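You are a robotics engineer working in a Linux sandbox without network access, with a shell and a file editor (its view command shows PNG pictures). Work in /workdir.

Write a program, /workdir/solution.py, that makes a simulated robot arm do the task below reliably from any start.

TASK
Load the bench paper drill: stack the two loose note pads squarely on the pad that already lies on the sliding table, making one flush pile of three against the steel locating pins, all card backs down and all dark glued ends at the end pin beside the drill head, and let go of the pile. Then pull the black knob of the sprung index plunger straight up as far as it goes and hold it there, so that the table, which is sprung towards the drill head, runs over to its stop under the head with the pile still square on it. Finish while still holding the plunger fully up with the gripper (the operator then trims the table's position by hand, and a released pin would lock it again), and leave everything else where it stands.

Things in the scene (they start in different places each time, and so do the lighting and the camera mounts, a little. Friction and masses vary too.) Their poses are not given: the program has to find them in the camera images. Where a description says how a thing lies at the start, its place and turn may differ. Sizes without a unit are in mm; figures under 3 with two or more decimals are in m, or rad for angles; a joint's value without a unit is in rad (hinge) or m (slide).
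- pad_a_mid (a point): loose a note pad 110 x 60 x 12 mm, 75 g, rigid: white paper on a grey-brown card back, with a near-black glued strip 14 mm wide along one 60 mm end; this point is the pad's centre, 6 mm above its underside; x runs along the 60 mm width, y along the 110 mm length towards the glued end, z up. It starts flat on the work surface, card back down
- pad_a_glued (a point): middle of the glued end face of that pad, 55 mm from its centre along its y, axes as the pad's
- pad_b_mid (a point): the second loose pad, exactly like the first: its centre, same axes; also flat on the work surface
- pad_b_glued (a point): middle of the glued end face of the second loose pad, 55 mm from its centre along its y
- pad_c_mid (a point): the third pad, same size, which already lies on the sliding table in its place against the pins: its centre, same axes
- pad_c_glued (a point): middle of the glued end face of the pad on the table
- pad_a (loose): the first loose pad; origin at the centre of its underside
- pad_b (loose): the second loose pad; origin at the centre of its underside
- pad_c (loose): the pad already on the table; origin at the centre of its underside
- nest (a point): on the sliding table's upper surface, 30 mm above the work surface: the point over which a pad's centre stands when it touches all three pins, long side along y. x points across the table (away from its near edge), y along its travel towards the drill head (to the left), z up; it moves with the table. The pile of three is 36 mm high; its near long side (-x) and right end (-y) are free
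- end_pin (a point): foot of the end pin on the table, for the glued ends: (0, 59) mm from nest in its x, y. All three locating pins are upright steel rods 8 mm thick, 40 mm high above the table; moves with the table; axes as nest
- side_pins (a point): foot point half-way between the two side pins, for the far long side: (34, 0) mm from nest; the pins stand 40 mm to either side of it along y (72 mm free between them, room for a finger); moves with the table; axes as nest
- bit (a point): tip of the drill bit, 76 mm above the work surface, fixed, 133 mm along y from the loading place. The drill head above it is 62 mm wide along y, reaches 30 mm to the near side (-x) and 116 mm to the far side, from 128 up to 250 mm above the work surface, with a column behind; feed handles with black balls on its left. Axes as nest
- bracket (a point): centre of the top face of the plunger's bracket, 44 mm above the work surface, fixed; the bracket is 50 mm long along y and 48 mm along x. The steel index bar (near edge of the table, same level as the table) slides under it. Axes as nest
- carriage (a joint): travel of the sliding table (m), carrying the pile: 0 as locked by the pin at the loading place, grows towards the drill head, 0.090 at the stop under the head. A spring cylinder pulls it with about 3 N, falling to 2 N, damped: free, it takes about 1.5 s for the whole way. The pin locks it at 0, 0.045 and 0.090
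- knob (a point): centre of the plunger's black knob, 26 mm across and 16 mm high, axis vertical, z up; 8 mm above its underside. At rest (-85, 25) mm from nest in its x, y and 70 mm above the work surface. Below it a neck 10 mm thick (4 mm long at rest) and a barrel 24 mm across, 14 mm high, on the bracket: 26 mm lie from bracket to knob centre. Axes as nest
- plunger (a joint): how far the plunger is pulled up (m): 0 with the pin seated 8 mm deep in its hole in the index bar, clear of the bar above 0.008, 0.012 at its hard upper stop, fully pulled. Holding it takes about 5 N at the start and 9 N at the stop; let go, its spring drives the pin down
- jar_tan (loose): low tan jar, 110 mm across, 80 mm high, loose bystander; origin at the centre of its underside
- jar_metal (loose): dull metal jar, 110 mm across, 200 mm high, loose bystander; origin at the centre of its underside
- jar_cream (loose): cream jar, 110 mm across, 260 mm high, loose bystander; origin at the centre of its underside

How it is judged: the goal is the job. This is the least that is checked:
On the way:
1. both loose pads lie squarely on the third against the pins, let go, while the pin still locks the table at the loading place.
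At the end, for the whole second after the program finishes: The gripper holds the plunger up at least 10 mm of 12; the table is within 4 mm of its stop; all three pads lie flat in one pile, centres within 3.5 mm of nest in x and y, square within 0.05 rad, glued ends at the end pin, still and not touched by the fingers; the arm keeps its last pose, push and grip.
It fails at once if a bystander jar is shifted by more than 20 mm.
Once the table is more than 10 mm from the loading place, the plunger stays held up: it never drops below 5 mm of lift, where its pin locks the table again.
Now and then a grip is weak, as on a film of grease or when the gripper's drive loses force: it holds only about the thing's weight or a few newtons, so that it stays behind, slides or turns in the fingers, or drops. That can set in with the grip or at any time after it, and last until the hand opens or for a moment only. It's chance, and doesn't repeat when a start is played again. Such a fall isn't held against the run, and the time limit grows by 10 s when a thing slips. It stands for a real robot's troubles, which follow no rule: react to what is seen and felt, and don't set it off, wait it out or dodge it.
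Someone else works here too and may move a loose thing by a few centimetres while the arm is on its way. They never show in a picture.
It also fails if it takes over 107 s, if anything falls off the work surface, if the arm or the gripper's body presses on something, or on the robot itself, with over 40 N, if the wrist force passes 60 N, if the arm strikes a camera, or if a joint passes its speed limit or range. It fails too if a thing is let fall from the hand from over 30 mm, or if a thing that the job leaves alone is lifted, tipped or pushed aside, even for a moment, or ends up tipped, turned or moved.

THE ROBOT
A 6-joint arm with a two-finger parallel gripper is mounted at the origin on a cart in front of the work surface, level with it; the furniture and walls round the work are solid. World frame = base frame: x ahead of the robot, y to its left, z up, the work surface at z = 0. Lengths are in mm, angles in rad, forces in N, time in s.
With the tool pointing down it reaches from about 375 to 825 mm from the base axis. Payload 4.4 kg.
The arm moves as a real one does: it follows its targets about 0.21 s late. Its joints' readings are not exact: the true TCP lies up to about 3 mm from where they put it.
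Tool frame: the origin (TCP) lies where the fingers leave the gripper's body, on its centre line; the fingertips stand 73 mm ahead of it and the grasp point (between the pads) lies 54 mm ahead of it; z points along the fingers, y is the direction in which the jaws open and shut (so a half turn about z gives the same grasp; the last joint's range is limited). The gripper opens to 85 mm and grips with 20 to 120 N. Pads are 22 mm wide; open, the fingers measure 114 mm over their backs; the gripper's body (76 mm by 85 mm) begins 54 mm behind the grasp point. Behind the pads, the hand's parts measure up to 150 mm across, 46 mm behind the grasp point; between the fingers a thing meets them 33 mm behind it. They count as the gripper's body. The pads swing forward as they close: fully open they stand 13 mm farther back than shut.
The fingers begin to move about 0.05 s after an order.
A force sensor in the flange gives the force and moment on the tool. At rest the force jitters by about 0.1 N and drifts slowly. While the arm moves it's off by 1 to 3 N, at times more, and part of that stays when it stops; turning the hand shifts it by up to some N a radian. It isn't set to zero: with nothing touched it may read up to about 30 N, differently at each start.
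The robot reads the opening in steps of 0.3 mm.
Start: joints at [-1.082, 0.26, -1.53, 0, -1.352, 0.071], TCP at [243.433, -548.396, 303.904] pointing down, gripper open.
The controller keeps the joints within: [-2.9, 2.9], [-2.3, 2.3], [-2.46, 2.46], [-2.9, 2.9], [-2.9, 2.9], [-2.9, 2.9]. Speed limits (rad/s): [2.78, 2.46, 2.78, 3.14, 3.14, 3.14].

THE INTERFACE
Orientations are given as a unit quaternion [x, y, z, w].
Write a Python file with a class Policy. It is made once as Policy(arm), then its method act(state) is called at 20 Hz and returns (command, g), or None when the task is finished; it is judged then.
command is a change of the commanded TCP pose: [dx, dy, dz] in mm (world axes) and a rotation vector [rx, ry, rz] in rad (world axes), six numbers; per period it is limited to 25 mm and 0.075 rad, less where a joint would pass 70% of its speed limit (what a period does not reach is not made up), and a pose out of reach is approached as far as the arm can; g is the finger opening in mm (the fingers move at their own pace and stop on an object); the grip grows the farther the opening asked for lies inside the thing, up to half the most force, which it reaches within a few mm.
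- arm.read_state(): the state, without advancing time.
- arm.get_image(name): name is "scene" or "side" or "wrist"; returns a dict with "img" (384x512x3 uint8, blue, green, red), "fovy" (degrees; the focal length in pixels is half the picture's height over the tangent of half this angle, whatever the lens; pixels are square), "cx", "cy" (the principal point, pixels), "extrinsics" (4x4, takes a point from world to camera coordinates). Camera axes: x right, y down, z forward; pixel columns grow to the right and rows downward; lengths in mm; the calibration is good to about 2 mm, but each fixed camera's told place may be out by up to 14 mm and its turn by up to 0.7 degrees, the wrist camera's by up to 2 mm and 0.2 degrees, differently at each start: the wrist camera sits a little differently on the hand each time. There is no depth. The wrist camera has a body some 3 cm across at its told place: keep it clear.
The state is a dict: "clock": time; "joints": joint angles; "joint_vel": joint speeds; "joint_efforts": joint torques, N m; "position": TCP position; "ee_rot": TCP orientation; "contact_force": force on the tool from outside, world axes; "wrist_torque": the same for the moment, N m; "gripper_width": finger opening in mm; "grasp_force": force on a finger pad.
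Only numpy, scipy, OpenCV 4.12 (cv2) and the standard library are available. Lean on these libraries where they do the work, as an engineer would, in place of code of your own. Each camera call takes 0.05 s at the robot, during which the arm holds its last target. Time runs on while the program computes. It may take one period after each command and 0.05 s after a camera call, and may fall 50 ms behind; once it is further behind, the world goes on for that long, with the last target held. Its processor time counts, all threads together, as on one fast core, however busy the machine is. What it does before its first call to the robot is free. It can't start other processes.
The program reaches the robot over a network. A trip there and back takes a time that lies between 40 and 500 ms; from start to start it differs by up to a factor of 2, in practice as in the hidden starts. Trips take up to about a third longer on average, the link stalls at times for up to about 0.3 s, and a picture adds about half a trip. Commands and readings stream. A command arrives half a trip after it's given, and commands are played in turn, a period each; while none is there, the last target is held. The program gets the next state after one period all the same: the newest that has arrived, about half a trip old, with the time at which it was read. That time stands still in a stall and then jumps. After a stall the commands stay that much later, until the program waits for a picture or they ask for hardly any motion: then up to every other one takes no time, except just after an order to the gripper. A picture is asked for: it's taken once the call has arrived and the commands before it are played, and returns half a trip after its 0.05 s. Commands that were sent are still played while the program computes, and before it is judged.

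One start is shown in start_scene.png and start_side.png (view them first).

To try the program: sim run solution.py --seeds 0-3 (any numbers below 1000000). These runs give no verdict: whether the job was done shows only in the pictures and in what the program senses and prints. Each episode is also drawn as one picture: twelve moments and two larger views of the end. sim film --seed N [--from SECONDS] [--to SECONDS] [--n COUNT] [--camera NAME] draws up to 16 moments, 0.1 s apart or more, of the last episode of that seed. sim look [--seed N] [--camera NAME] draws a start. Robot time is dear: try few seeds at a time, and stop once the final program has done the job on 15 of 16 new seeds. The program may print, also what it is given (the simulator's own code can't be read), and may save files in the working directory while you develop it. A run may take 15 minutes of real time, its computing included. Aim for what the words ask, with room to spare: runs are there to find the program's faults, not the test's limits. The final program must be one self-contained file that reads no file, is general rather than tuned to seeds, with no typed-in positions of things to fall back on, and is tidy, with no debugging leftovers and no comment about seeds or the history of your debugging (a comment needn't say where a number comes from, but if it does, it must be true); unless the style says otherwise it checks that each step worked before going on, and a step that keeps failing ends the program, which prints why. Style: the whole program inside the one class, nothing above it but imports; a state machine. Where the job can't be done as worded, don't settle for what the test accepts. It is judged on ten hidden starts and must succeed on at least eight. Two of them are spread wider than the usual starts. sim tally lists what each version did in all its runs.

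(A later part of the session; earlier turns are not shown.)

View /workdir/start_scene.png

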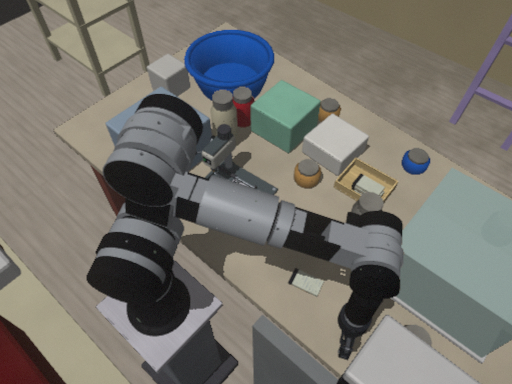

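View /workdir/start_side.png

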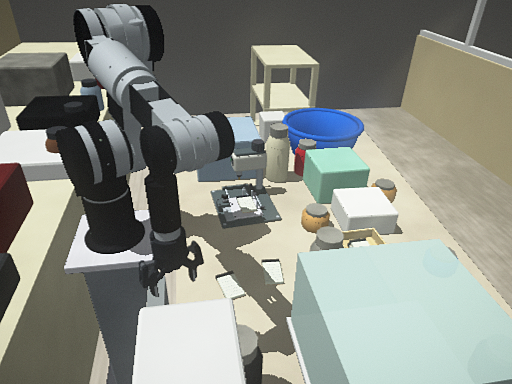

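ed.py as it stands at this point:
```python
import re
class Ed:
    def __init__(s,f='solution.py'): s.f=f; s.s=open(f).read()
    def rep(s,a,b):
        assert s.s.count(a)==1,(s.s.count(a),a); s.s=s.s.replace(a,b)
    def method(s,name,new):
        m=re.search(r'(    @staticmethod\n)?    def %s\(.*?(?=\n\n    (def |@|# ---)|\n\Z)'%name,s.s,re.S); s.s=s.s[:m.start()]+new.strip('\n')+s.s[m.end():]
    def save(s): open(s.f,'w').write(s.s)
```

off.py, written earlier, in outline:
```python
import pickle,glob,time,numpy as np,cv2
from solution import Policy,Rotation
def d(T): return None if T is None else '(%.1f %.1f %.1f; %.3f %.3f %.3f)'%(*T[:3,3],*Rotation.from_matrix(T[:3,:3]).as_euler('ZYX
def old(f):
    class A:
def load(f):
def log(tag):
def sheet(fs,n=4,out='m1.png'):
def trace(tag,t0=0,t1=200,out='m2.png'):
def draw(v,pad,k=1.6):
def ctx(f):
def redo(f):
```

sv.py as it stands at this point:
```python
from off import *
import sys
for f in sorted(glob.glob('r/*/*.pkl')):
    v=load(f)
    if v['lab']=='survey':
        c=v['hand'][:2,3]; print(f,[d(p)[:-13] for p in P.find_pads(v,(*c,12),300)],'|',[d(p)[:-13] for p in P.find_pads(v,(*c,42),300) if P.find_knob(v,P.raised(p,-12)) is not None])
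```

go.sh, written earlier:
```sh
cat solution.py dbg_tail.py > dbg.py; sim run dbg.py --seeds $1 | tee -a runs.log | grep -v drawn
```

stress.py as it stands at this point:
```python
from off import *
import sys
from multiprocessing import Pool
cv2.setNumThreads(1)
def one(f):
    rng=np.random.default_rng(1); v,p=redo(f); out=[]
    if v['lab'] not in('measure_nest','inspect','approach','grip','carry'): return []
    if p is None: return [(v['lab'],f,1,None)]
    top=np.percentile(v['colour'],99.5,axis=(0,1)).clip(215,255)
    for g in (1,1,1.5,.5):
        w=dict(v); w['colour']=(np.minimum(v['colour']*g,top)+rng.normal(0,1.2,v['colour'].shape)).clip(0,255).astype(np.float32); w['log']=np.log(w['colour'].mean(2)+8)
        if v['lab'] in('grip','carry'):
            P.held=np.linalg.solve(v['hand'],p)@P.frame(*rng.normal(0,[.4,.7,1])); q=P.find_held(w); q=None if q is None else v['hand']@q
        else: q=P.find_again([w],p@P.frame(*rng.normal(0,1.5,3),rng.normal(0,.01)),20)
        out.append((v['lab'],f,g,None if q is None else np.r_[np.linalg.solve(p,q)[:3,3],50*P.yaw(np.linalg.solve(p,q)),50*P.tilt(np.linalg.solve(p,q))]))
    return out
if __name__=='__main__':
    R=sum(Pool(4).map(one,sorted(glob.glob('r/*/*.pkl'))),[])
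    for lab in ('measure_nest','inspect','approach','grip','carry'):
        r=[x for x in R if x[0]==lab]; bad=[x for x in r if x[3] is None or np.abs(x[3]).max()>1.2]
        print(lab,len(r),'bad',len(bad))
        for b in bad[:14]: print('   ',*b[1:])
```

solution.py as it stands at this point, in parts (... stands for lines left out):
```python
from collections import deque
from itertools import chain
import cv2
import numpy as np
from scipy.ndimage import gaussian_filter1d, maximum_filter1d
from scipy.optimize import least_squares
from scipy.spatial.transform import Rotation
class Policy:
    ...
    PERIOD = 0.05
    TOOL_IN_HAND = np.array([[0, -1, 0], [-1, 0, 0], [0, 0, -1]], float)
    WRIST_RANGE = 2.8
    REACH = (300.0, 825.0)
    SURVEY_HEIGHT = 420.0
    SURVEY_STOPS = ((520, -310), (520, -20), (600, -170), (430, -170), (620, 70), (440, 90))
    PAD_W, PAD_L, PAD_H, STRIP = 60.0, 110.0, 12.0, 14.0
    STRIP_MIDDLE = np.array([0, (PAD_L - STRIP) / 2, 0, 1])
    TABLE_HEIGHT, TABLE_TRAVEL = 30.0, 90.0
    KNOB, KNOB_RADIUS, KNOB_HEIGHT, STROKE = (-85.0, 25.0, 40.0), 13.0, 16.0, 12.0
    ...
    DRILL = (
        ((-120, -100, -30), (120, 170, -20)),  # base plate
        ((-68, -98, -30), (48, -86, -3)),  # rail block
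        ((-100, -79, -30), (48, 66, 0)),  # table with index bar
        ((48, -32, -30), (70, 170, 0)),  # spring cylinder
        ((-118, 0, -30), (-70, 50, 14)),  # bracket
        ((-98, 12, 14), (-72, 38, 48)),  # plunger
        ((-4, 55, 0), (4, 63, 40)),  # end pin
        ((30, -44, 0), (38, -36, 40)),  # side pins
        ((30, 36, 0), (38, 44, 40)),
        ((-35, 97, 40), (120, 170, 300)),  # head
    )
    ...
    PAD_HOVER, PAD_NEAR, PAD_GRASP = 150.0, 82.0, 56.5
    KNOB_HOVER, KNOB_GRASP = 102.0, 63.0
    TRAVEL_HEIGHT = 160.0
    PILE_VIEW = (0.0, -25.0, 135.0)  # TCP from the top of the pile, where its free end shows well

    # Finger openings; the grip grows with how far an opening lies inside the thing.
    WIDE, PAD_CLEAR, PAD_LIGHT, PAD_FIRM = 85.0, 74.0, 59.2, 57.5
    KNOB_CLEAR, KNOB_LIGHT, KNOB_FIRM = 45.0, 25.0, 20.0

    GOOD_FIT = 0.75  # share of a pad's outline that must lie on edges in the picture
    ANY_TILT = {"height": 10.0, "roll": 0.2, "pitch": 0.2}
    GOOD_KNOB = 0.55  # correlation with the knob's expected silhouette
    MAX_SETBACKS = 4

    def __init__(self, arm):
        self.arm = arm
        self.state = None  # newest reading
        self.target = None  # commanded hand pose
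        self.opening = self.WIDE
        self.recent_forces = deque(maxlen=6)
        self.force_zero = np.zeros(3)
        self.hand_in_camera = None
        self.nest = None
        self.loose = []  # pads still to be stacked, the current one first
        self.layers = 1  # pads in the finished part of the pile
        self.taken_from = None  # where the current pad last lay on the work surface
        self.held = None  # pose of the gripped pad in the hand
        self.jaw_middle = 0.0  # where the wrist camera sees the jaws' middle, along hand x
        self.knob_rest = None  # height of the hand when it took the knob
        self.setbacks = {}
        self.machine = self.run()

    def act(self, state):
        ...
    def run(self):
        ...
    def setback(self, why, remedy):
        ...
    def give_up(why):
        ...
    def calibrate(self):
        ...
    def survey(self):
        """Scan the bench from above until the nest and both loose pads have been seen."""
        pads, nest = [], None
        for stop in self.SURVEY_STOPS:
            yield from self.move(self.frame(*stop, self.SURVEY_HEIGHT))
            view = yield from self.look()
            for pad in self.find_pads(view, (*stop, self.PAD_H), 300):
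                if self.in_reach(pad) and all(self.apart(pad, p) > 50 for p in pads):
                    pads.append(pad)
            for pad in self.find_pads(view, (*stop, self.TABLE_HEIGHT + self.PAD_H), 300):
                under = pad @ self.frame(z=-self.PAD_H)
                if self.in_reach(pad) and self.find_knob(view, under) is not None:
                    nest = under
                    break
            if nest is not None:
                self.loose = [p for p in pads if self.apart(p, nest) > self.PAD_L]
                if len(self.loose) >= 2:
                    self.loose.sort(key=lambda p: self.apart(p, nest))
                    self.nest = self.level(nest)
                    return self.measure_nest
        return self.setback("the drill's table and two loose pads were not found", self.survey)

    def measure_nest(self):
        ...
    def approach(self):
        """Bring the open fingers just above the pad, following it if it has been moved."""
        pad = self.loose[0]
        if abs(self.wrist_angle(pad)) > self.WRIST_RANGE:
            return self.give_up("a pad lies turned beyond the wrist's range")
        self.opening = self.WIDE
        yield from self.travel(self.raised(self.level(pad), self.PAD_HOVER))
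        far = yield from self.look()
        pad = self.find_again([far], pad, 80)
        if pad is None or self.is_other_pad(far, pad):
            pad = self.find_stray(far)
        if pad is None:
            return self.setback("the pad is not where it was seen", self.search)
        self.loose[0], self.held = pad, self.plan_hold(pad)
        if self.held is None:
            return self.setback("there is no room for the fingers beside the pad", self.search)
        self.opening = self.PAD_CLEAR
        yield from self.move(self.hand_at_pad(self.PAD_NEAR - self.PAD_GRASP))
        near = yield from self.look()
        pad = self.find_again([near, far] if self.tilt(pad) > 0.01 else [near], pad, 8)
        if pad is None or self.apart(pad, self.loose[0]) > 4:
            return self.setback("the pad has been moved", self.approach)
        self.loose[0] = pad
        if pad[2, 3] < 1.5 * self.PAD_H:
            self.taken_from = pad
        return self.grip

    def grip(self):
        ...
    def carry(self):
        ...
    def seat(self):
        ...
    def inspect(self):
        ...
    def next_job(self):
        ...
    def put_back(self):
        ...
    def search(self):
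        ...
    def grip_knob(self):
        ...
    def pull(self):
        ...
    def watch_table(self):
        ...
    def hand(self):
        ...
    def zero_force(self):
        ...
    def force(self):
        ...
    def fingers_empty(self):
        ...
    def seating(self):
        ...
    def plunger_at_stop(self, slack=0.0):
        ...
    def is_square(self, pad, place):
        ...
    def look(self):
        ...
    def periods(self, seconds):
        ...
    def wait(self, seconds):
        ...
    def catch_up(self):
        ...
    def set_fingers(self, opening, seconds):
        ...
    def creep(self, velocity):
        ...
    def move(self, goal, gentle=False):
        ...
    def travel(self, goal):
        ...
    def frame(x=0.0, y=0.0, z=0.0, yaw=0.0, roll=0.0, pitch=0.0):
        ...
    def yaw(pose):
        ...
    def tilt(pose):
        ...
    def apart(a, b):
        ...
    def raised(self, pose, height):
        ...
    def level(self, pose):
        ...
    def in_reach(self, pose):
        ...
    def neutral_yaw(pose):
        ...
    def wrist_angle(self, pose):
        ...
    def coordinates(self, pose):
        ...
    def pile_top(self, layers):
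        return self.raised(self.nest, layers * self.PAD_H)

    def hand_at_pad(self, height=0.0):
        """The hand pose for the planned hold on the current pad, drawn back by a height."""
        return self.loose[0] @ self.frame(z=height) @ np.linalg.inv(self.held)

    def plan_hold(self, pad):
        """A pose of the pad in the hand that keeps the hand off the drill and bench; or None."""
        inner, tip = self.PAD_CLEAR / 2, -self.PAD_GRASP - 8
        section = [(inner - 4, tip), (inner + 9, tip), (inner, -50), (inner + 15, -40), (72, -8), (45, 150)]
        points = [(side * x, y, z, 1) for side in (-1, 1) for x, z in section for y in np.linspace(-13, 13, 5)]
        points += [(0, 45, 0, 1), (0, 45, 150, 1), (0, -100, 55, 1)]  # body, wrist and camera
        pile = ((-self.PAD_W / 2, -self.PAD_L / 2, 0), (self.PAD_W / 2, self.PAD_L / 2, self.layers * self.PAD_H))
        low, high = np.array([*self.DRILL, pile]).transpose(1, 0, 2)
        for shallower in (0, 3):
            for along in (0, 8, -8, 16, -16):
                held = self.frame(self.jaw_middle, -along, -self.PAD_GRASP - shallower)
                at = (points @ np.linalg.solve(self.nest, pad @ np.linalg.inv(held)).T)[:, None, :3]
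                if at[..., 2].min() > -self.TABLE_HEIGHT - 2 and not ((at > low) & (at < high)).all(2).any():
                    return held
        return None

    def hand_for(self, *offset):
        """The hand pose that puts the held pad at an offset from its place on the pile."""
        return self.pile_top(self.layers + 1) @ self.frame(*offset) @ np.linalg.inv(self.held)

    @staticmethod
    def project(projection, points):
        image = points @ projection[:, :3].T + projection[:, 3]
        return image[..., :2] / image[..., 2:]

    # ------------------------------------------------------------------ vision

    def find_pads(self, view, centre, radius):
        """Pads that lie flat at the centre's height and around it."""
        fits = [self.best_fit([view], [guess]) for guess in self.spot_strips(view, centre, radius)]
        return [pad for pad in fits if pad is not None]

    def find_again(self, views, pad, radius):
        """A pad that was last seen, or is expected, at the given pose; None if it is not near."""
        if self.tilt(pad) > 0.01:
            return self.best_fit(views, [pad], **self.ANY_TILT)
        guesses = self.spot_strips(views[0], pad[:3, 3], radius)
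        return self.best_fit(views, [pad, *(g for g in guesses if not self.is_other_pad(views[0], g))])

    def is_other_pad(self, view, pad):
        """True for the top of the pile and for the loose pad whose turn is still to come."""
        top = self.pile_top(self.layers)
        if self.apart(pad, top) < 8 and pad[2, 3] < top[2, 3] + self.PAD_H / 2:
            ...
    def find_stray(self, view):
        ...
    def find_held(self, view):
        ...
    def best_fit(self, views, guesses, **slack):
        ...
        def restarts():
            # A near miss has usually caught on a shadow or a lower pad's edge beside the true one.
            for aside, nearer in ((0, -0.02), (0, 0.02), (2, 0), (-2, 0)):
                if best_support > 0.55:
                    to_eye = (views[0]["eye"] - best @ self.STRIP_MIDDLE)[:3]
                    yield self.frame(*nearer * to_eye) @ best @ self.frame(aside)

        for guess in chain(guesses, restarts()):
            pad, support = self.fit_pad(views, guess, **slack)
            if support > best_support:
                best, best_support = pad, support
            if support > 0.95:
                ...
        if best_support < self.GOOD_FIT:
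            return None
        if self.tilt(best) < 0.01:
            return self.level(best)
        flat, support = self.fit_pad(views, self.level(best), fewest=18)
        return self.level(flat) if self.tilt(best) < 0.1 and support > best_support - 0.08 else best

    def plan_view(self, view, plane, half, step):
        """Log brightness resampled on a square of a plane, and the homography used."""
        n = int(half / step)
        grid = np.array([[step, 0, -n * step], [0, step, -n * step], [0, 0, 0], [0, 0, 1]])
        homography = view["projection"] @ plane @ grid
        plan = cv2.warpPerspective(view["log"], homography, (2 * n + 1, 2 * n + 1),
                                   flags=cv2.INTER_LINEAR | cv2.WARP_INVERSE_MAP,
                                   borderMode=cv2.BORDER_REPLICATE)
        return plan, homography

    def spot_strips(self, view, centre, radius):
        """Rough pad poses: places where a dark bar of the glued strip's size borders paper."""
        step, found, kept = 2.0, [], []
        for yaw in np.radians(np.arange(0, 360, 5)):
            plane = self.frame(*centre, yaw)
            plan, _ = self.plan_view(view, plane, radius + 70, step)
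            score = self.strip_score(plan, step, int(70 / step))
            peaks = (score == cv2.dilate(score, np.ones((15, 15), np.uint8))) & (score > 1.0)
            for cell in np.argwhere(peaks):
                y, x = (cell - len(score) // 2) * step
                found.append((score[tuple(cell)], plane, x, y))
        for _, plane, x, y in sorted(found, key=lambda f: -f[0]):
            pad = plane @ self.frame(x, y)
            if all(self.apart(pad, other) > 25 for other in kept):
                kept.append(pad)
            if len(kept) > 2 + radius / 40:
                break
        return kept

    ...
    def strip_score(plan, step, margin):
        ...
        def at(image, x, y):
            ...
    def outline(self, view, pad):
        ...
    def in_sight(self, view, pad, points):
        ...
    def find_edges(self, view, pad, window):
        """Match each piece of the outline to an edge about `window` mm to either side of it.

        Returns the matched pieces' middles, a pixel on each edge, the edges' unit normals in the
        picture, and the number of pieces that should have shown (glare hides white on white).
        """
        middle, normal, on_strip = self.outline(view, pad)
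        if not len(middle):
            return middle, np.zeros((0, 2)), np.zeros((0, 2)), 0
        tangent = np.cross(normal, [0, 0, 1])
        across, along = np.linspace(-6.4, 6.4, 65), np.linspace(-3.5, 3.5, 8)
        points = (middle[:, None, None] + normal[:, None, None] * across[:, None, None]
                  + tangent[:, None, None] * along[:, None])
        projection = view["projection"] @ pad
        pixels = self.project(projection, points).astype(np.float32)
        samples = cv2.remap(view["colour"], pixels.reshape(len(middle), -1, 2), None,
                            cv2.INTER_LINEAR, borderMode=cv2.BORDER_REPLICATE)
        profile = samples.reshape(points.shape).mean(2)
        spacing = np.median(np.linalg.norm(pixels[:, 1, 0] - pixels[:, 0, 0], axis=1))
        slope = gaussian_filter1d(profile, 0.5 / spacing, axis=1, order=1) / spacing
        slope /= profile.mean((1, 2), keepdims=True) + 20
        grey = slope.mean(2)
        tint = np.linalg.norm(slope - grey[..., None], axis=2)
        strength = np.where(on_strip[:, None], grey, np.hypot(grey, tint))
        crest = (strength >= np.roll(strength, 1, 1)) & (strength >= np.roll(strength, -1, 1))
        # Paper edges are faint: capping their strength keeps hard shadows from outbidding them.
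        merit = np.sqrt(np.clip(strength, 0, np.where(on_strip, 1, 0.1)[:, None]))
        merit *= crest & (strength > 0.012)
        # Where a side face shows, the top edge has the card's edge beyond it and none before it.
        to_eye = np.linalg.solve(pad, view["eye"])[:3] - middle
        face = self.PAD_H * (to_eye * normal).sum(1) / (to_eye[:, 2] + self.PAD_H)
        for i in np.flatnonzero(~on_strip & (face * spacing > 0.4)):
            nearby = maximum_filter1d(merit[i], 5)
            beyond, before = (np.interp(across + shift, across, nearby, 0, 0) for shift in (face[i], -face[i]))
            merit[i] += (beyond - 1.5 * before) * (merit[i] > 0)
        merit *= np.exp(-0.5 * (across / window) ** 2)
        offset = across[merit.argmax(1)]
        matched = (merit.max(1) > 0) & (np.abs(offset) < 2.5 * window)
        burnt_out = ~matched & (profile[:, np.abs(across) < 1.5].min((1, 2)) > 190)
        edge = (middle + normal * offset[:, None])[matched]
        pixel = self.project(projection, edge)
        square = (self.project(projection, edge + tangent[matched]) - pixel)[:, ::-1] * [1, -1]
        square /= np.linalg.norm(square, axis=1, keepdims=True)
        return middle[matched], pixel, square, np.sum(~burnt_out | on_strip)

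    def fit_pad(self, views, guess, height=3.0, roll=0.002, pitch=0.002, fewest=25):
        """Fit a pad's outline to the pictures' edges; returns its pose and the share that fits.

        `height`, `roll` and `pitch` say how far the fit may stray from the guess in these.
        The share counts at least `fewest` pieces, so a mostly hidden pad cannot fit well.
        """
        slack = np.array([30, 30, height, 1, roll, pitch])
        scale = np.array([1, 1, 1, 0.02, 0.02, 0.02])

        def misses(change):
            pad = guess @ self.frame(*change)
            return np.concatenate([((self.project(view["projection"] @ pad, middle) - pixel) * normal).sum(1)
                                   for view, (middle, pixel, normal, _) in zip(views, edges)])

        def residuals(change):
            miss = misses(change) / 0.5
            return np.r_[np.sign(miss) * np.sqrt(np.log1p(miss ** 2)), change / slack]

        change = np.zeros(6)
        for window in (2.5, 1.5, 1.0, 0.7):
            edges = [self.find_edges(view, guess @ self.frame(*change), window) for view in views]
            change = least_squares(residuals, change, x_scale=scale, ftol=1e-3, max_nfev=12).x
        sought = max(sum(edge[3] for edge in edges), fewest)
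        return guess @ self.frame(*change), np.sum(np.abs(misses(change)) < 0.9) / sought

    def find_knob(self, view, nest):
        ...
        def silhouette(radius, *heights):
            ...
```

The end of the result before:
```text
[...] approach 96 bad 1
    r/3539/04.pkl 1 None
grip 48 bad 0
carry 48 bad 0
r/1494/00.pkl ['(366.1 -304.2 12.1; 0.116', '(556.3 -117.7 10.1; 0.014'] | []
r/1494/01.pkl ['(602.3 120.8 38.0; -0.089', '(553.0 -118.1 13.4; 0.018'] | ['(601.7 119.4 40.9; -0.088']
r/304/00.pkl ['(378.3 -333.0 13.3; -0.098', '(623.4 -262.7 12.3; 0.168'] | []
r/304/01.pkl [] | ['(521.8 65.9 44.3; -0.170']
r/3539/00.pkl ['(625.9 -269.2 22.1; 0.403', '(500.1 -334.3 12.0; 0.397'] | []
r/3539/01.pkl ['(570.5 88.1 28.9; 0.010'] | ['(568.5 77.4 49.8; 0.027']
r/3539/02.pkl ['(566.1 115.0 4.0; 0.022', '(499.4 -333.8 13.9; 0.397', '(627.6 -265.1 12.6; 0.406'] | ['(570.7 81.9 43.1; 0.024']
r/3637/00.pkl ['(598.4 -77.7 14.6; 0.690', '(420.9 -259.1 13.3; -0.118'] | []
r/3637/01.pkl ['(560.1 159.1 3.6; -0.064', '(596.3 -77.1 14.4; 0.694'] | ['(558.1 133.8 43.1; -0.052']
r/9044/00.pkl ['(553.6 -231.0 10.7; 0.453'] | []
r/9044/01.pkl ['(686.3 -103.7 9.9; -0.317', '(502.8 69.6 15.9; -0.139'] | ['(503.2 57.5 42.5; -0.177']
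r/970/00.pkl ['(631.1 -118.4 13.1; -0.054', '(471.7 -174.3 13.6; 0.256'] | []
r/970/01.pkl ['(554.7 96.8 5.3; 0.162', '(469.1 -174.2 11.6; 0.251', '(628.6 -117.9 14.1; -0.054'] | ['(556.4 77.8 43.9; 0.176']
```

```bash
cd /workdir; export OMP_NUM_THREADS=1 OPENBLAS_NUM_THREADS=1; python3 - <<'E'
from ed import Ed
e=Ed()
e.rep("np.sum(np.abs(misses(change)) < 0.9) / sought","np.clip(1.5 - np.abs(misses(change)), 0, 1).sum() / sought")
e.rep("if support > 0.95:","if support > 0.97:")
e.save()
E
python3 stress.py; cat > t6.py <<'E'
from off import *
for f in sorted(glob.glob('r/*/*.pkl')):
    if load(f)['lab'] not in('approach','inspect','measure_nest'): continue
    v,p=redo(f); cs=P.spot_strips(v,p[:3,3]+[1,1,1],20); r=[(np.linalg.solve(p,c),P.fit_pad([v],c)) for c in cs]
    if max([x[1][1] for x in r],default=0)<.9: print(f,v['lab'],[(d(a),d(np.linalg.solve(p,b[0])),round(b[1],2)) for a,b in r][:1])
E
python3 t6.py
```

```text
measure_nest 24 bad 2
    r/3637/02.pkl 1 [-0.55 -1.95  3.35 -0.17  0.  ]
    r/9044/02.pkl 1 [-0.38 -1.86  3.25 -0.27  0.  ]
inspect 48 bad 0
approach 96 bad 1
    r/3539/04.pkl 1 None
grip 48 bad 0
carry 48 bad 0
r/1494/02.pkl measure_nest [('(7.3 -2.3 1.0; 0.097 0.000 0.000)', '(5.2 -1.9 3.4; 0.007 0.000 0.000)', np.float64(0.73))]
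r/1494/07.pkl inspect [('(2.9 -2.9 1.0; 0.005 0.000 0.000)', '(0.4 -2.9 4.7; 0.004 0.000 0.000)', np.float64(0.77))]
r/1494/12.pkl inspect [('(2.9 -2.9 1.0; 0.005 0.000 0.000)', '(0.4 -3.1 5.0; 0.001 0.000 0.001)', np.float64(0.8))]
r/304/07.pkl inspect [('(-1.4 -0.7 1.0; -0.089 0.000 0.000)', '(-1.2 -2.2 3.5; -0.085 -0.000 0.000)', np.float64(0.5))]
r/304/09.pkl approach [('(-9.6 -1.2 1.0; -0.164 0.000 0.000)', '(-8.8 -1.2 2.7; -0.183 -0.000 0.000)', np.float64(0.26))]
r/304/12.pkl inspect [('(-1.2 1.3 1.0; -0.089 0.000 0.000)', '(-1.0 -1.7 4.6; -0.058 -0.000 -0.000)', np.float64(0.44))]
r/3539/03.pkl measure_nest [('(-3.1 -2.9 1.0; -0.023 0.000 0.000)', '(-0.4 -1.5 2.6; -0.002 0.000 0.001)', np.float64(0.79))]
r/3539/08.pkl inspect [('(5.1 -0.8 1.0; 0.062 0.000 0.000)', '(5.0 -0.9 1.6; 0.032 0.000 -0.000)', np.float64(0.54))]
r/3539/09.pkl approach [('(-13.2 -0.3 1.0; -0.223 0.000 0.000)', '(-11.9 0.5 -0.4; -0.236 -0.000 -0.000)', np.float64(0.32))]
r/3539/10.pkl approach [('(1.0 -5.5 1.0; -0.048 0.000 0.000)', '(-0.0 -2.2 -0.5; -0.000 -0.000 -0.000)', np.float64(0.76))]
r/3637/08.pkl approach [('(7.3 -2.2 1.0; 0.116 0.000 0.000)', '(7.9 -2.2 2.3; 0.168 0.000 0.000)', np.float64(0.4))]
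r/9044/02.pkl measure_nest [('(3.0 -0.7 1.0; 0.087 0.000 0.000)', '(1.3 -0.9 1.7; 0.030 0.000 -0.000)', np.float64(0.6))]
r/9044/03.pkl approach [('(5.0 -4.5 1.0; 0.054 0.000 0.000)', '(3.8 -2.8 2.7; 0.081 0.000 0.000)', np.float64(0.43))]
r/9044/04.pkl approach [('(-9.8 -1.5 1.0; -0.119 0.000 0.000)', '(-7.7 0.2 0.9; -0.070 -0.000 -0.000)', np.float64(0.26))]
r/9044/08.pkl approach [('(-0.7 -1.5 1.0; -0.016 0.000 0.000)', '(-0.4 -1.7 2.9; -0.003 -0.000 0.001)', np.float64(0.81))]
r/9044/12.pkl inspect [('(0.8 -4.8 1.0; -0.001 0.000 0.000)', '(0.9 -5.3 8.4; 0.006 0.000 0.000)', np.float64(0.84))]
r/970/02.pkl measure_nest [('(-7.0 -0.5 1.0; -0.087 0.000 0.000)', '(-5.3 -0.1 0.4; -0.000 0.000 -0.000)', np.float64(0.72))]
r/970/07.pkl inspect [('(-7.0 -0.5 1.0; -0.087 0.000 0.000)', '(-5.0 0.0 -0.0; 0.000 0.000 0.001)', np.float64(0.77))]
r/970/08.pkl approach [('(-7.0 0.1 1.0; -0.168 0.000 0.000)', '(-6.0 -0.2 1.5; -0.126 0.000 -0.000)', np.float64(0.36))]
r/970/12.pkl inspect [('(-7.0 -0.5 1.0; -0.088 0.000 0.000)', '(-6.8 -1.7 3.2; -0.078 -0.000 0.000)', np.float64(0.39))]
```

```bash
cd /workdir; export OMP_NUM_THREADS=1 OPENBLAS_NUM_THREADS=1; python3 - <<'E'
from ed import Ed
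e=Ed()
e.rep('''        return kept
''','''        return [self.snap_to_strip(view, pad) for pad in kept]

    def snap_to_strip(self, view, pad):
        """Sharpen a rough pad pose by correlating its glued strip with a dark bar."""
        bar = np.pad(np.zeros((int(self.STRIP), int(self.PAD_W)), np.float32), 4, constant_values=0.7)
        bar[:4] = 1
        reach, matches = self.STRIP_MIDDLE[1], []
        for turn in np.linspace(-0.26, 0.26, 21):
            plane = pad @ self.frame(y=reach, yaw=turn)
            score = cv2.matchTemplate(self.plan_view(view, plane, 42, 1.0)[0][23:-23], bar, cv2.TM_CCOEFF)
            _, best, _, cell = cv2.minMaxLoc(score)
            matches.append((best, plane, np.array(cell) - (np.array(score.shape[::-1]) - 1) / 2))
        _, plane, (x, y) = max(matches, key=lambda match: match[0])
        return plane @ self.frame(x, y - reach)
''')
e.rep("np.arange(0, 360, 5)","np.arange(0, 360, 8)")
e.save()
E
python3 t6.py; python3 stress.py; python3 sv.py
```

```text
r/3637/02.pkl measure_nest [('(-1.0 -1.3 1.0; -0.006 0.000 0.000)', '(-0.5 -1.9 3.2; -0.004 0.000 0.001)', np.float64(0.8))]
r/9044/12.pkl inspect [('(-1.2 -0.5 1.0; -0.018 0.000 0.000)', '(-1.0 -2.9 4.9; -0.004 0.000 -0.001)', np.float64(0.85))]
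measure_nest 24 bad 2
    r/3637/02.pkl 1 [-0.55 -1.95  3.35 -0.17  0.  ]
    r/9044/02.pkl 1 [-0.38 -1.86  3.25 -0.27  0.  ]
inspect 48 bad 0
approach 96 bad 0
grip 48 bad 0
carry 48 bad 0
r/1494/00.pkl ['(556.4 -117.4 9.4; 0.015', '(368.5 -306.4 19.6; 0.114'] | []
r/1494/01.pkl ['(602.0 120.1 39.6; -0.089', '(553.2 -118.3 11.3; 0.018'] | ['(601.5 118.8 42.1; -0.086']
r/304/00.pkl ['(378.3 -333.1 13.3; -0.098', '(623.3 -262.7 12.3; 0.168'] | []
r/304/01.pkl [] | ['(521.8 66.5 42.9; -0.169']
r/3539/00.pkl ['(626.0 -269.1 22.0; 0.403', '(500.1 -334.3 12.0; 0.397'] | []
r/3539/01.pkl [] | ['(568.6 77.6 49.1; 0.027']
r/3539/02.pkl ['(566.1 115.1 3.8; 0.022', '(499.4 -333.8 13.9; 0.398', '(884.1 -272.8 26.8; 0.035', '(627.6 -265.1 12.5; 0.407'] | ['(570.7 81.8 43.2; 0.023']
r/3637/00.pkl ['(598.4 -77.6 14.5; 0.690', '(420.8 -259.1 13.4; -0.118'] | []
r/3637/01.pkl ['(560.1 159.0 3.7; -0.064', '(596.3 -77.1 14.4; 0.695'] | ['(557.7 132.7 45.3; -0.050']
r/9044/00.pkl ['(553.7 -230.9 10.6; 0.454'] | []
r/9044/01.pkl ['(686.2 -103.7 10.2; -0.316', '(500.7 76.2 4.0; -0.176'] | ['(503.5 52.6 52.8; -0.176']
r/970/00.pkl ['(631.1 -118.3 13.0; -0.053', '(471.7 -174.3 13.6; 0.256'] | []
r/970/01.pkl ['(563.6 104.4 -7.3; 0.169', '(469.1 -174.2 11.7; 0.252', '(628.6 -117.9 14.2; -0.054'] | ['(556.4 77.7 44.1; 0.177']
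```

```bash
cd /workdir; python3 - <<'E'
from ed import Ed
e=Ed()
e.method('find_pads','''
    def find_pads(self, view, centre, radius):
        """Flat pads around the centre, put at its height along their lines of sight."""
        pads = []
        for guess in self.spot_strips(view, centre, radius):
            pad = self.best_fit([view], [guess])
            if pad is not None:
                ray = (pad[:, 3] - view["eye"])[:3]
                pads.append(self.frame(*ray * (centre[2] - pad[2, 3]) / ray[2]) @ pad)
        return pads
''')
e.save()
E
mkdir -p old; mv r/* old/; bash go.sh 7-12
```

```text
seed 7: ran (64.73 s, 3.49 s of it while the program computed)
  peaks (forces smoothed over 0.04 s; joint_speed as a share of its limit): {'wrist_N': 21.35, 'joint_speed': 0.31}
  printed:
    TAG r/2097
    0.0 calibrate | 
    0.4 survey | #0 #1 knob [-84.5   27.25] nest (563.0 86.8 30.0; -0.107 0.000 0.000) ['(628.0 -168.5 12.0; -0.293 0.000 0.000)', '(377.1 -265.0 12.0; -0.357 0.000 0.000)']
    7.2 measure_nest | #2 q0.99/1 
    11.4 approach | #3 q1.00/1 #4 q1.00/1 (627.7 -168.4 11.9; -0.296 0.000 0.000)
    15.7 grip | #5 held (0.3 0.2 -58.2; 0.000 0.000 0.001) gf 45
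    19.6 carry | #6 held (0.4 0.1 -58.1; -0.002 0.000 0.001) gf 45
    23.0 seat | gap,push [-1.37 -0.97  0.97] [9.74 8.21 4.71] 
    29.3 inspect | #7 q1.00/1 off (0.9 0.5 -0.0; -0.001 0.000 0.000) 
    31.5 approach | #8 q1.00/1 #9 q0.98/1 (377.4 -266.7 12.2; -0.357 0.000 0.000)
    36.1 grip | #10 held (0.3 0.1 -57.6; -0.002 0.000 0.001) gf 46
    40.0 carry | #11 held (0.3 0.1 -57.5; -0.002 0.000 0.002) gf 46
    43.7 seat | gap,push [-1.37 -0.92  0.99] [10.1   6.7   4.24] 
    49.8 inspect | #12 q0.99/1 off (1.0 0.5 0.1; -0.003 0.000 0.000) 
    52.0 grip_knob | #13 knob [-84.  26.] 
    57.2 pull | lift 12.5 [  7.59   1.5  -13.61]
    62.0 watch_table | #14 (0.4 88.6 36.0; -0.002 -0.000 0.000) q1.00 Done: the pile is under the drill head and the plunger is held at its stop
    lift 12.5 [  9.9    2.08 -19.67]
seed 8: ran (68.14 s, 3.72 s of it while the program computed)
  peaks (forces smoothed over 0.04 s; joint_speed as a share of its limit): {'wrist_N': 24.78, 'joint_speed': 0.31}; upsets: ['pad_a was moved 16 mm at 13.3 s']
  printed:
    TAG r/252
    0.0 calibrate | 
    0.5 survey | #0 #1 knob [-84.5   26.25] nest (528.6 37.0 30.0; 0.101 0.000 0.000) ['(432.8 -173.6 12.0; -0.289 0.000 0.000)', '(583.3 -191.6 12.0; 0.342 0.000 0.000)']
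    7.7 measure_nest | #2 q1.00/1 
    12.1 approach | #3 q1.00/1 #4 q1.00/1 (432.3 -175.1 12.4; -0.287 0.000 0.000)
    16.5 grip | #5 held (0.4 0.3 -57.7; -0.003 -0.000 0.001) gf 46
    20.6 carry | #6 held (0.5 0.4 -57.9; -0.003 -0.000 0.002) gf 46
    23.9 seat | gap,push [-0.82 -1.76  0.34] [ 7.14 10.32  3.41] 
    31.5 inspect | #7 q1.00/1 off (0.5 0.7 0.1; 0.000 0.000 0.000) 
    33.8 approach | #8 q1.00/2 #9 q1.00/1 (591.4 -178.1 12.0; 0.342 0.000 0.000)
    38.3 grip | #10 held (0.4 0.3 -57.4; -0.004 0.000 0.001) gf 46
    42.5 carry | #11 held (0.4 0.3 -57.5; -0.003 0.001 0.003) gf 46
    45.8 seat | gap,push [-1.03 -1.27  0.82] [12.23  5.67  4.57] 
    52.3 inspect | #12 q0.99/1 off (0.4 0.7 0.1; -0.000 0.000 0.000) 
    54.5 grip_knob | #13 knob [-84.75  25.75] 
    60.5 pull | lift 12.5 [  8.43  -0.38 -13.87]
    65.2 watch_table | #14 (-0.8 88.6 36.0; -0.000 0.000 0.000) q1.00 Done: the pile is under the drill head and the plunger is held at its stop
    lift 12.6 [ 11.28  -0.36 -21.57]
seed 9: stopped at 13.91 s: the arm or the gripper's body pressed on something with over 40 N (gripper body on paper_drill_c6) (13.91 s, 3.47 s of it while the program computed)
  peaks (forces smoothed over 0.04 s; joint_speed as a share of its limit): {'wrist_N': 51.23, 'joint_speed': 0.36}
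  printed:
    TAG r/3772
    0.0 calibrate | 
    0.3 survey | #0 #1 knob [-84.75  27.75] nest (507.9 127.7 30.0; 0.112 0.000 0.000) ['(493.2 247.9 12.0; -3.024 0.000 0.000)', '(451.1 -212.3 12.0; 0.240 0.000 0.000)', '(571.4 -287.2 12.0; -0.055 0.000 0.000)']
    7.1 measure_nest | #2 q0.95/6 
    11.3 approach | 
seed 10: stopped at 13.61 s: the arm or the gripper's body pressed on something with over 40 N (gripper body on paper_drill_c6) (13.61 s, 3.1 s of it while the program computed)
  peaks (forces smoothed over 0.04 s; joint_speed as a share of its limit): {'wrist_N': 48.85, 'joint_speed': 0.34}
  printed:
    TAG r/2661
    0.0 calibrate | 
    0.3 survey | #0 #1 knob [-84.25  27.5 ] nest (537.3 68.3 30.0; -0.142 0.000 0.000) ['(551.3 178.0 12.0; 2.995 0.000 0.000)', '(665.4 196.1 12.0; -1.550 0.000 0.000)', '(574.0 -169.2 12.0; 0.470 0.000 0.000)', '(357.5 -276.4 12.0; -0.271 0.000 0.000)']
    6.9 measure_nest | #2 q1.00/1 
    11.0 approach | 
seed 11: ran (62.66 s, 3.27 s of it while the program computed)
  peaks (forces smoothed over 0.04 s; joint_speed as a share of its limit): {'wrist_N': 29.8, 'joint_speed': 0.34}
  printed:
    TAG r/5799
    0.0 calibrate | 
    0.3 survey | #0 #1 knob [-83.5   26.75] nest (612.1 49.2 30.0; -0.197 0.000 0.000) ['(529.6 -140.9 12.0; 0.025 0.000 0.000)', '(433.5 -303.8 12.0; 0.251 0.000 0.000)']
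    7.0 measure_nest | #2 q1.00/1 
    10.8 approach | #3 q1.00/1 #4 q0.99/1 (529.0 -140.7 10.9; 0.026 0.000 0.000)
    14.7 grip | #5 held (-0.9 0.4 -57.9; -0.000 0.000 0.001) gf 47
    18.5 carry | #6 held (-0.9 0.4 -58.1; -0.002 0.000 0.003) gf 47
    21.6 seat | gap,push [-1.43 -1.06  0.99] [11.01  7.6   4.85] 
    27.9 inspect | #7 q1.00/1 off (1.1 0.4 0.2; 0.003 0.000 0.000) 
    30.0 approach | #8 q0.97/1 #9 q0.99/1 (434.1 -304.8 11.3; 0.252 0.000 0.000)
    34.5 grip | #10 held (-0.8 0.5 -57.7; -0.001 0.000 0.002) gf 48
    38.4 carry | #11 held (-0.9 0.6 -57.9; -0.002 0.001 0.003) gf 48
    42.0 seat | gap,push [-1.5  -1.17  0.98] [10.56  8.42  4.38] 
    48.1 inspect | #12 q0.99/1 off (1.1 0.4 0.2; 0.001 0.000 0.000) 
    50.2 grip_knob | #13 knob [-84.    25.25] 
    55.3 pull | lift 12.5 [ -0.46   1.77 -13.74]
    60.0 watch_table | #14 (-0.3 88.6 36.0; 0.004 0.000 0.000) q1.00 Done: the pile is under the drill head and the plunger is held at its stop
    lift 12.7 [  4.11   3.74 -29.91]
seed 12: ran (66.8 s, 3.62 s of it while the program computed)
  peaks (forces smoothed over 0.04 s; joint_speed as a share of its limit): {'wrist_N': 27.5, 'joint_speed': 0.36}
  printed:
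    TAG r/3456
    0.0 calibrate | 
    0.5 survey | #0 #1 knob [-85.    27.25] nest (585.0 -0.6 30.0; -0.134 0.000 0.000) ['(654.7 -224.5 12.0; -0.315 0.000 0.000)', '(498.3 -292.3 12.0; 0.403 0.000 0.000)']
    7.8 measure_nest | #2 q1.00/1 
    12.1 approach | #3 q1.00/1 #4 q1.00/1 (653.6 -223.3 12.4; -0.316 0.000 0.000)
    16.5 grip | #5 held (-0.1 0.1 -57.5; -0.001 0.000 0.002) gf 44
    20.6 carry | #6 held (-0.1 0.1 -57.5; -0.003 0.000 0.002) gf 44
    24.0 seat | gap,push [-1.11 -1.42  0.64] [13.2   6.14  4.19] 
    30.5 inspect | #7 q1.00/1 off (0.7 1.0 -0.0; 0.002 0.000 0.000) 
    32.9 approach | #8 q1.00/1 #9 q0.99/1 (497.8 -293.0 12.8; 0.402 0.000 0.000)
    37.6 grip | #10 held (-0.1 0.3 -57.6; -0.003 -0.000 0.001) gf 44
    41.7 carry | #11 held (-0.0 0.0 -57.3; -0.002 -0.000 0.001) gf 44
    45.3 seat | gap,push [-1.14 -1.35  0.57] [12.67  7.14  4.08] 
    51.7 inspect | #12 q1.00/1 off (0.9 1.0 0.1; 0.001 0.000 0.000) 
    54.0 grip_knob | #13 knob [-84.5  26. ] 
    59.7 pull | lift 12.5 [  0.02  -0.42 -14.08]
    63.9 watch_table | #14 (-0.5 89.1 36.0; 0.004 0.000 0.000) q1.00 Done: the pile is under the drill head and the plunger is held at its stop
    lift 12.6 [  5.79  -4.89 -26.38]
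6 run
```

```bash
cd /workdir; export OMP_NUM_THREADS=1; cat > t7.py <<'E'
from off import *
o=[]
def feats(v,p):
    plan,_=P.plan_view(v,p,56,1.0)
    paper=plan[4:94,29:84]; strip=plan[99:110,29:84]
    return np.percentile(paper,[2,10,50])-np.median(strip), np.median(plan[88:94,29:84])-np.median(strip), np.median(strip)
for f in sorted(glob.glob('r/*/0[01].pkl')+glob.glob('old/*/0[01].pkl')):
    v=load(f); c=v['hand'][:2,3]
    for g in P.spot_strips(v,(*c,12),300):
        p=P.best_fit([v],[g])
        if p is None: continue
        print(f,d(p)[:-13],'%.2f'%P.fit_pad([v],p)[1],len(P.outline(v,p)[0]),*feats(v,p))
        if p[1,3]>170: o.append(draw(v,p,1.3))
cv2.imwrite('m1.png',np.hstack(o[:3]))
E
python3 t7.py; python3 stress.py
```

View /workdir/m1.png

```text
old/1494/00.pkl (556.4 -117.4 9.4; 0.015 0.94 49 [1.81 1.89 1.94] 1.936465 2.712773
old/1494/00.pkl (368.5 -306.4 19.6; 0.114 0.99 49 [1.84 1.88 1.91] 1.9010777 3.245193
old/1494/01.pkl (602.0 120.1 39.6; -0.089 0.96 49 [1.8  1.86 1.91] 1.9083519 2.8277845
old/1494/01.pkl (553.2 -118.3 11.3; 0.018 0.95 49 [1.39 1.4  1.41] 1.4122329 3.8122268
old/304/00.pkl (378.3 -333.1 13.3; -0.098 1.00 49 [1.64 1.67 1.7 ] 1.7089314 3.2705302
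old/304/00.pkl (623.3 -262.7 12.3; 0.168 0.98 49 [1.25 1.28 1.31] 1.3142991 3.667337
old/3539/00.pkl (626.0 -269.1 22.0; 0.403 0.92 49 [1.68 1.73 1.81] 1.7629411 2.6348479
old/3539/00.pkl (500.1 -334.3 12.0; 0.397 1.00 49 [0.31 0.37 1.28] 1.1645074 4.007835
old/3637/00.pkl (598.4 -77.6 14.5; 0.690 1.00 49 [1.95 2.   2.05] 2.0656056 2.8455548
old/3637/00.pkl (420.8 -259.1 13.4; -0.118 1.00 49 [1.64 1.67 1.71] 1.71944 2.8034387
old/3637/01.pkl (560.1 159.0 3.7; -0.064 0.77 49 [1.92 1.98 2.02] 2.0341942 2.9630144
old/3637/01.pkl (596.3 -77.1 14.4; 0.695 0.99 49 [1.29 1.31 1.32] 1.3228621 3.6913218
old/9044/00.pkl (553.7 -230.9 10.6; 0.454 1.00 49 [1.02 1.19 1.28] 1.5441833 3.5165734
old/9044/01.pkl (686.2 -103.7 10.2; -0.316 1.00 49 [1.76 1.82 1.85] 1.8572879 3.3718233
old/9044/01.pkl (500.7 76.2 4.0; -0.176 0.75 49 [0.95 1.01 1.25] 1.5508769 3.67644
old/970/00.pkl (631.1 -118.3 13.0; -0.053 0.98 49 [2.01 2.07 2.13] 2.1336117 2.980176
old/970/00.pkl (471.7 -174.3 13.6; 0.256 0.98 49 [1.26 1.3  1.35] 1.3262057 3.1116467
old/970/01.pkl (563.6 104.4 -7.3; 0.169 0.80 49 [1.8  1.89 1.95] 1.954412 3.3042855
old/970/01.pkl (469.1 -174.2 11.7; 0.252 0.91 32 [1.05 1.08 1.11] 1.1134138 4.122208
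old/970/01.pkl (628.6 -117.9 14.2; -0.054 0.98 49 [1.27 1.3  1.33] 1.3318417 3.9123237
r/2097/00.pkl (377.4 -265.2 12.9; -0.357 1.00 49 [1.91 2.03 2.15] 2.0678887 2.9033313
r/2097/00.pkl (627.8 -168.8 12.6; -0.293 0.97 49 [1.47 1.54 1.6 ] 2.1041145 3.0344706
r/2097/01.pkl (563.4 108.7 1.5; -0.118 0.83 49 [1.84 1.89 1.96] 1.9738998 2.8130531
r/2097/01.pkl (625.5 -168.6 13.3; -0.295 1.00 33 [1.43 1.59 1.62] 1.626066 3.624416
r/252/00.pkl (583.1 -191.9 12.7; 0.342 1.00 49 [1.21 1.8  1.85] 1.8423488 3.3070881
r/252/00.pkl (433.1 -174.4 13.7; -0.289 1.00 49 [1.27 1.31 1.79] 1.7967052 3.4246168
r/252/01.pkl (532.9 54.4 1.3; 0.108 0.85 49 [0.85 0.91 1.22] 1.6103685 3.6382535
r/252/01.pkl (580.4 -191.7 12.2; 0.343 1.00 27 [1.19 1.28 1.31] 1.3163395 3.9876747
r/252/01.pkl (429.8 -174.2 12.1; -0.290 0.97 32 [1.08 1.17 1.19] 1.1928301 4.113884
r/2661/00.pkl (357.3 -276.3 11.3; -0.271 1.00 49 [1.85 1.88 1.92] 1.9134684 3.08644
r/2661/00.pkl (573.9 -169.6 12.9; 0.471 1.00 49 [1.64 1.67 1.71] 2.2877772 2.683315
r/2661/01.pkl (571.5 -168.5 11.5; 0.464 1.00 33 [1.21 1.28 1.31] 1.3098776 3.8159235
r/2661/01.pkl (537.9 89.3 -0.9; -0.153 0.91 49 [1.48 1.52 1.57] 2.057845 2.9798708
r/2661/01.pkl (551.9 182.5 4.2; 2.995 0.79 49 [0.56 0.64 0.68] 0.8314254 2.9881217
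r/2661/01.pkl (660.8 187.4 26.3; -1.548 0.81 26 [0.77 0.86 1.33] 2.2717557 2.676035
r/3456/00.pkl (654.3 -224.9 13.1; -0.314 1.00 49 [1.94 2.01 2.05] 2.0576556 3.1897657
r/3456/00.pkl (498.3 -292.4 12.3; 0.403 1.00 49 [1.77 1.82 2.35] 1.8408244 2.883989
r/3456/01.pkl (587.4 13.4 2.1; -0.146 0.94 49 [1.29 1.34 1.85] 1.6003456 3.519989
r/3456/01.pkl (602.8 114.5 -6.4; 3.012 0.74 49 [0.3  0.33 0.59] 0.96565056 3.5595741
r/3772/00.pkl (451.2 -212.7 13.2; 0.240 0.94 49 [1.16 1.23 1.28] 1.2827964 3.7788968
r/3772/00.pkl (571.4 -287.3 12.2; -0.055 0.99 49 [1.06 1.1  1.12] 1.1178446 3.9524927
r/3772/01.pkl (448.5 -212.5 14.6; 0.239 0.88 22 [0.91 1.25 1.29] 1.290061 3.852857
r/5799/00.pkl (433.6 -303.9 12.4; 0.251 1.00 49 [2.   2.05 2.09] 2.1116314 3.1190243
r/5799/00.pkl (529.5 -141.4 12.9; 0.025 1.00 49 [1.96 2.03 2.09] 2.1041758 3.1293776
r/5799/01.pkl (527.1 -140.9 12.4; 0.026 1.00 40 [1.86 1.91 1.96] 1.9820833 3.3533669
r/5799/01.pkl (620.6 68.7 -2.4; -0.198 0.83 49 [1.85 1.91 1.96] 1.967948 2.8603792
measure_nest 24 bad 0
inspect 32 bad 0
approach 64 bad 0
grip 32 bad 0
carry 32 bad 0
```

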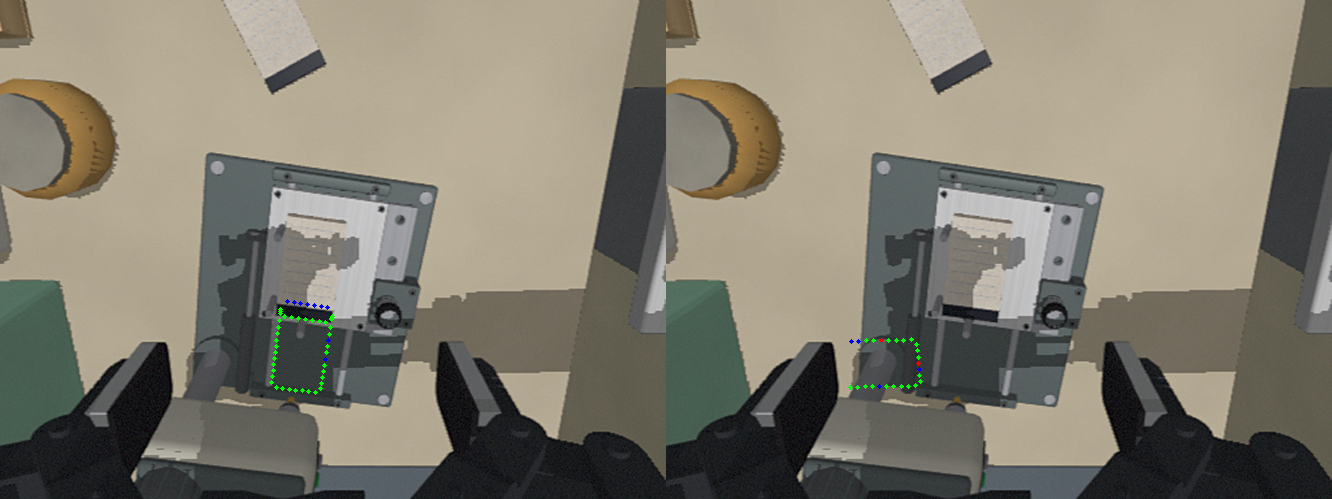

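```bash
cd /workdir; export OMP_NUM_THREADS=1 OPENBLAS_NUM_THREADS=1; python3 - <<'E'
from ed import Ed
e=Ed()
e.rep('''        slope /= profile.mean((1, 2), keepdims=True) + 20
''','''        brightness = profile.mean((1, 2))[:, None] + 20
        slope /= brightness[..., None]
''')
e.rep("(strength > 0.012)","(strength > np.maximum(0.012, self.EDGE_NOISE / brightness))")
e.rep('''    ANY_TILT =''','''    EDGE_NOISE = 1.5  # grey levels per pixel
    ANY_TILT =''')
e.rep("            if support > best_support:","            if support > best_support and self.has_dark_strip(views[0], pad):")
e.rep('''    def plan_view(''','''    def has_dark_strip(self, view, pad):
        """True if some of the pad's glued strip is in sight and much darker than its paper."""
        levels = []
        for rows, percentile in (((44, 47, 50), 30), (range(-45, 40, 10), 80)):
            points = np.array([(x, y, 0) for x in range(-24, 25, 8) for y in rows], float)
            points = points[self.in_sight(view, pad, points)]
            if len(points) < 6:
                return False
            u, v = np.rint(self.project(view["projection"] @ pad, points)).astype(int).T
            levels.append(np.percentile(view["log"][v, u], percentile))
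        return levels[1] - levels[0] > 0.9

    def plan_view(''')
e.method('plan_hold','''
    def plan_hold(self, pad):
        """A pose of the pad in the hand at which the hand has room; or None."""
        for shallower in (0, 3):
            for along in (0, 8, 16, -5):
                held = self.frame(self.jaw_middle, -along, -self.PAD_GRASP - shallower)
                if self.has_room(pad @ np.linalg.inv(held)):
                    return held
        return None

    def has_room(self, hand):
        """True if the hand, opened for a pad, is clear of the drill, the pile and the bench."""
        inner = self.PAD_CLEAR / 2
        section = [(inner - 4, -64), (inner + 3, -64), (inner + 10, -62), (inner, -50), (inner + 15, -40),
                   (72, -8), (45, 60), (45, 150)]
        points = [(side * x, y, z, 1) for side in (-1, 1) for x, z in section for y in np.linspace(-13, 13, 5)]
        points += [(0, 45, 0, 1), (0, 45, 150, 1), (0, -100, 55, 1)]  # body, wrist and camera
        points = (points @ np.linalg.solve(self.nest, hand).T)[:, None, :3]
        corner = np.array([self.PAD_W / 2, self.PAD_L / 2, self.layers * self.PAD_H])
        low, high = np.array([*self.DRILL, (-corner, corner)]).transpose(1, 0, 2)
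        inside = ((points > low) & (points < high)).all(2)
        return points[..., 2].min() > -self.TABLE_HEIGHT - 2 and not inside.any()

    def near_drill(self, pad):
        """True if a pad at this place would lie on the drill's base or behind its head."""
        x, y = np.linalg.solve(self.nest, pad)[:2, 3]
        (left, front, _), (right, _, _) = self.DRILL[0]
        return left - self.PAD_W < x < right + self.PAD_W and y > front
''')
e.rep("if self.apart(p, nest) > self.PAD_L]","if not self.near_drill(p)]")
e.rep('''                    self.nest = self.level(nest)
''','')
e.rep('''            if nest is not None:
''','''            if nest is not None:
                self.nest = nest
''')
e.rep('''        self.opening = self.WIDE
        yield from self.travel(self.raised(self.level(pad), self.PAD_HOVER))
''','''        hover = self.raised(self.level(pad), self.PAD_HOVER)
        if not self.has_room(hover):
            return self.setback("there is no room for the hand above the pad", self.search)
        self.opening = self.WIDE
        yield from self.travel(hover)
''')
e.save()
E
python3 t7.py | awk '{print $1,$2,$3,$4,$5,$6,$7}' | column -c 200; python3 stress.py; sed -i "s#glob.glob('r/\*/\*.pkl')#glob.glob((sys.argv+['r'])[1]+'/*/*.pkl')#" stress.py; python3 stress.py old; bash go.sh 9-10
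```

```text
measure_nest 24 bad 0
inspect 32 bad 0
approach 64 bad 0
grip 32 bad 0
carry 32 bad 0
measure_nest 24 bad 2
    old/3637/02.pkl 1 [-0.55 -1.95  3.35 -0.17  0.  ]
    old/9044/02.pkl 1 [-0.38 -1.86  3.25 -0.27  0.  ]
inspect 48 bad 0
approach 96 bad 0
grip 48 bad 0
carry 48 bad 0
seed 9: ran (66.98 s, 3.82 s of it while the program computed)
  peaks (forces smoothed over 0.04 s; joint_speed as a share of its limit): {'wrist_N': 22.91, 'joint_speed': 0.31}; upsets: ['pad_a was moved 22 mm at 13.2 s']
  printed:
    TAG r/3772
    0.0 calibrate | 
    0.3 survey | #0 #1 knob [-84.75  27.75] nest (507.8 127.7 30.0; 0.113 0.000 0.000) ['(451.1 -212.3 12.0; 0.240 0.000 0.000)', '(571.4 -287.2 12.0; -0.055 0.000 0.000)']
    7.3 measure_nest | #2 q0.96/6 
    11.3 approach | #3 q0.98/1 #4 q0.99/1 (450.2 -212.6 12.2; 0.242 0.000 0.000)
    15.7 grip | #5 held (-1.1 0.2 -57.5; -0.002 0.000 0.001) gf 46
    19.6 carry | #6 held (-1.1 0.3 -57.5; -0.002 0.001 0.002) gf 46
    23.1 seat | gap,push [-0.82 -1.34  0.75] [7.93 8.6  4.41] 
    30.4 inspect | #7 q0.99/1 off (0.5 0.4 0.2; -0.005 0.000 0.000) 
    32.5 approach | #8 q1.00/2 #9 q0.99/1 (552.7 -296.6 11.9; -0.053 0.000 0.000)
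    37.1 grip | #10 held (-1.1 0.8 -57.3; -0.002 0.001 0.001) gf 46
    41.0 carry | #11 held (-1.0 0.8 -57.3; -0.003 0.001 0.001) gf 46
    44.6 seat | gap,push [-0.77 -1.19  0.72] [6.21 5.65 4.19] 
    51.6 inspect | #12 q0.99/1 off (0.7 0.4 0.3; -0.005 0.000 0.000) 
    53.7 grip_knob | #13 knob [-84.75  25.75] 
    59.2 pull | lift 12.4 [  8.73  -3.41 -14.16]
    64.4 watch_table | #14 (0.3 88.9 36.0; -0.008 0.000 -0.000) q1.00 Done: the pile is under the drill head and the plunger is held at its stop
    lift 12.5 [ 11.29  -3.21 -19.65]
seed 10: ran (64.78 s, 3.0 s of it while the program computed)
  peaks (forces smoothed over 0.04 s; joint_speed as a share of its limit): {'wrist_N': 22.21, 'joint_speed': 0.38}
  printed:
    TAG r/2661
    0.0 calibrate | 
    0.3 survey | #0 #1 knob [-84.25  27.5 ] nest (537.3 68.3 30.0; -0.142 0.000 0.000) ['(574.0 -169.2 12.0; 0.470 0.000 0.000)', '(357.5 -276.4 12.0; -0.271 0.000 0.000)']
    6.8 measure_nest | #2 q1.00/1 
    10.7 approach | #3 q0.99/2 #4 q0.99/1 (571.7 -167.8 10.6; 0.471 0.000 0.000)
    14.6 grip | #5 held (1.0 -0.0 -57.5; -0.002 0.000 0.002) gf 49
    18.5 carry | #6 held (1.0 -0.0 -57.5; -0.002 -0.000 0.002) gf 49
    21.7 seat | gap,push [-0.86 -1.7   0.93] [8.68 6.53 4.27] 
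    28.8 inspect | #7 q1.00/1 off (0.8 1.1 -0.0; -0.003 0.000 0.000) 
    31.0 approach | #8 q0.99/1 #9 q0.99/1 (356.8 -277.6 11.0; -0.271 0.000 0.000)
    35.4 grip | #10 held (1.0 0.3 -57.7; -0.002 -0.000 0.000) gf 49
    39.3 carry | #11 held (1.1 0.3 -57.8; -0.002 -0.000 0.001) gf 49
    42.8 seat | gap,push [-0.92 -1.9   0.78] [6.75 8.74 4.07] 
    50.0 inspect | #12 q0.99/1 off (0.9 1.1 -0.1; -0.002 0.000 0.000) 
    52.1 grip_knob | #13 knob [-84.25  26.5 ] 
    57.2 pull | lift 12.5 [  3.12   7.46 -13.52]
    62.2 watch_table | #14 (0.3 89.3 36.0; -0.005 -0.000 0.000) q1.00 Done: the pile is under the drill head and the plunger is held at its stop
    lift 12.6 [  5.29   8.16 -19.65]
2 run
bash: column: command not found
Traceback (most recent call last):
  File "/workdir/t7.py", line 14, in <module>
    cv2.imwrite('m1.png',np.hstack(o[:3]))
                         ~~~~~~~~~^^^^^^^
ValueError: need at least one array to concatenate
```

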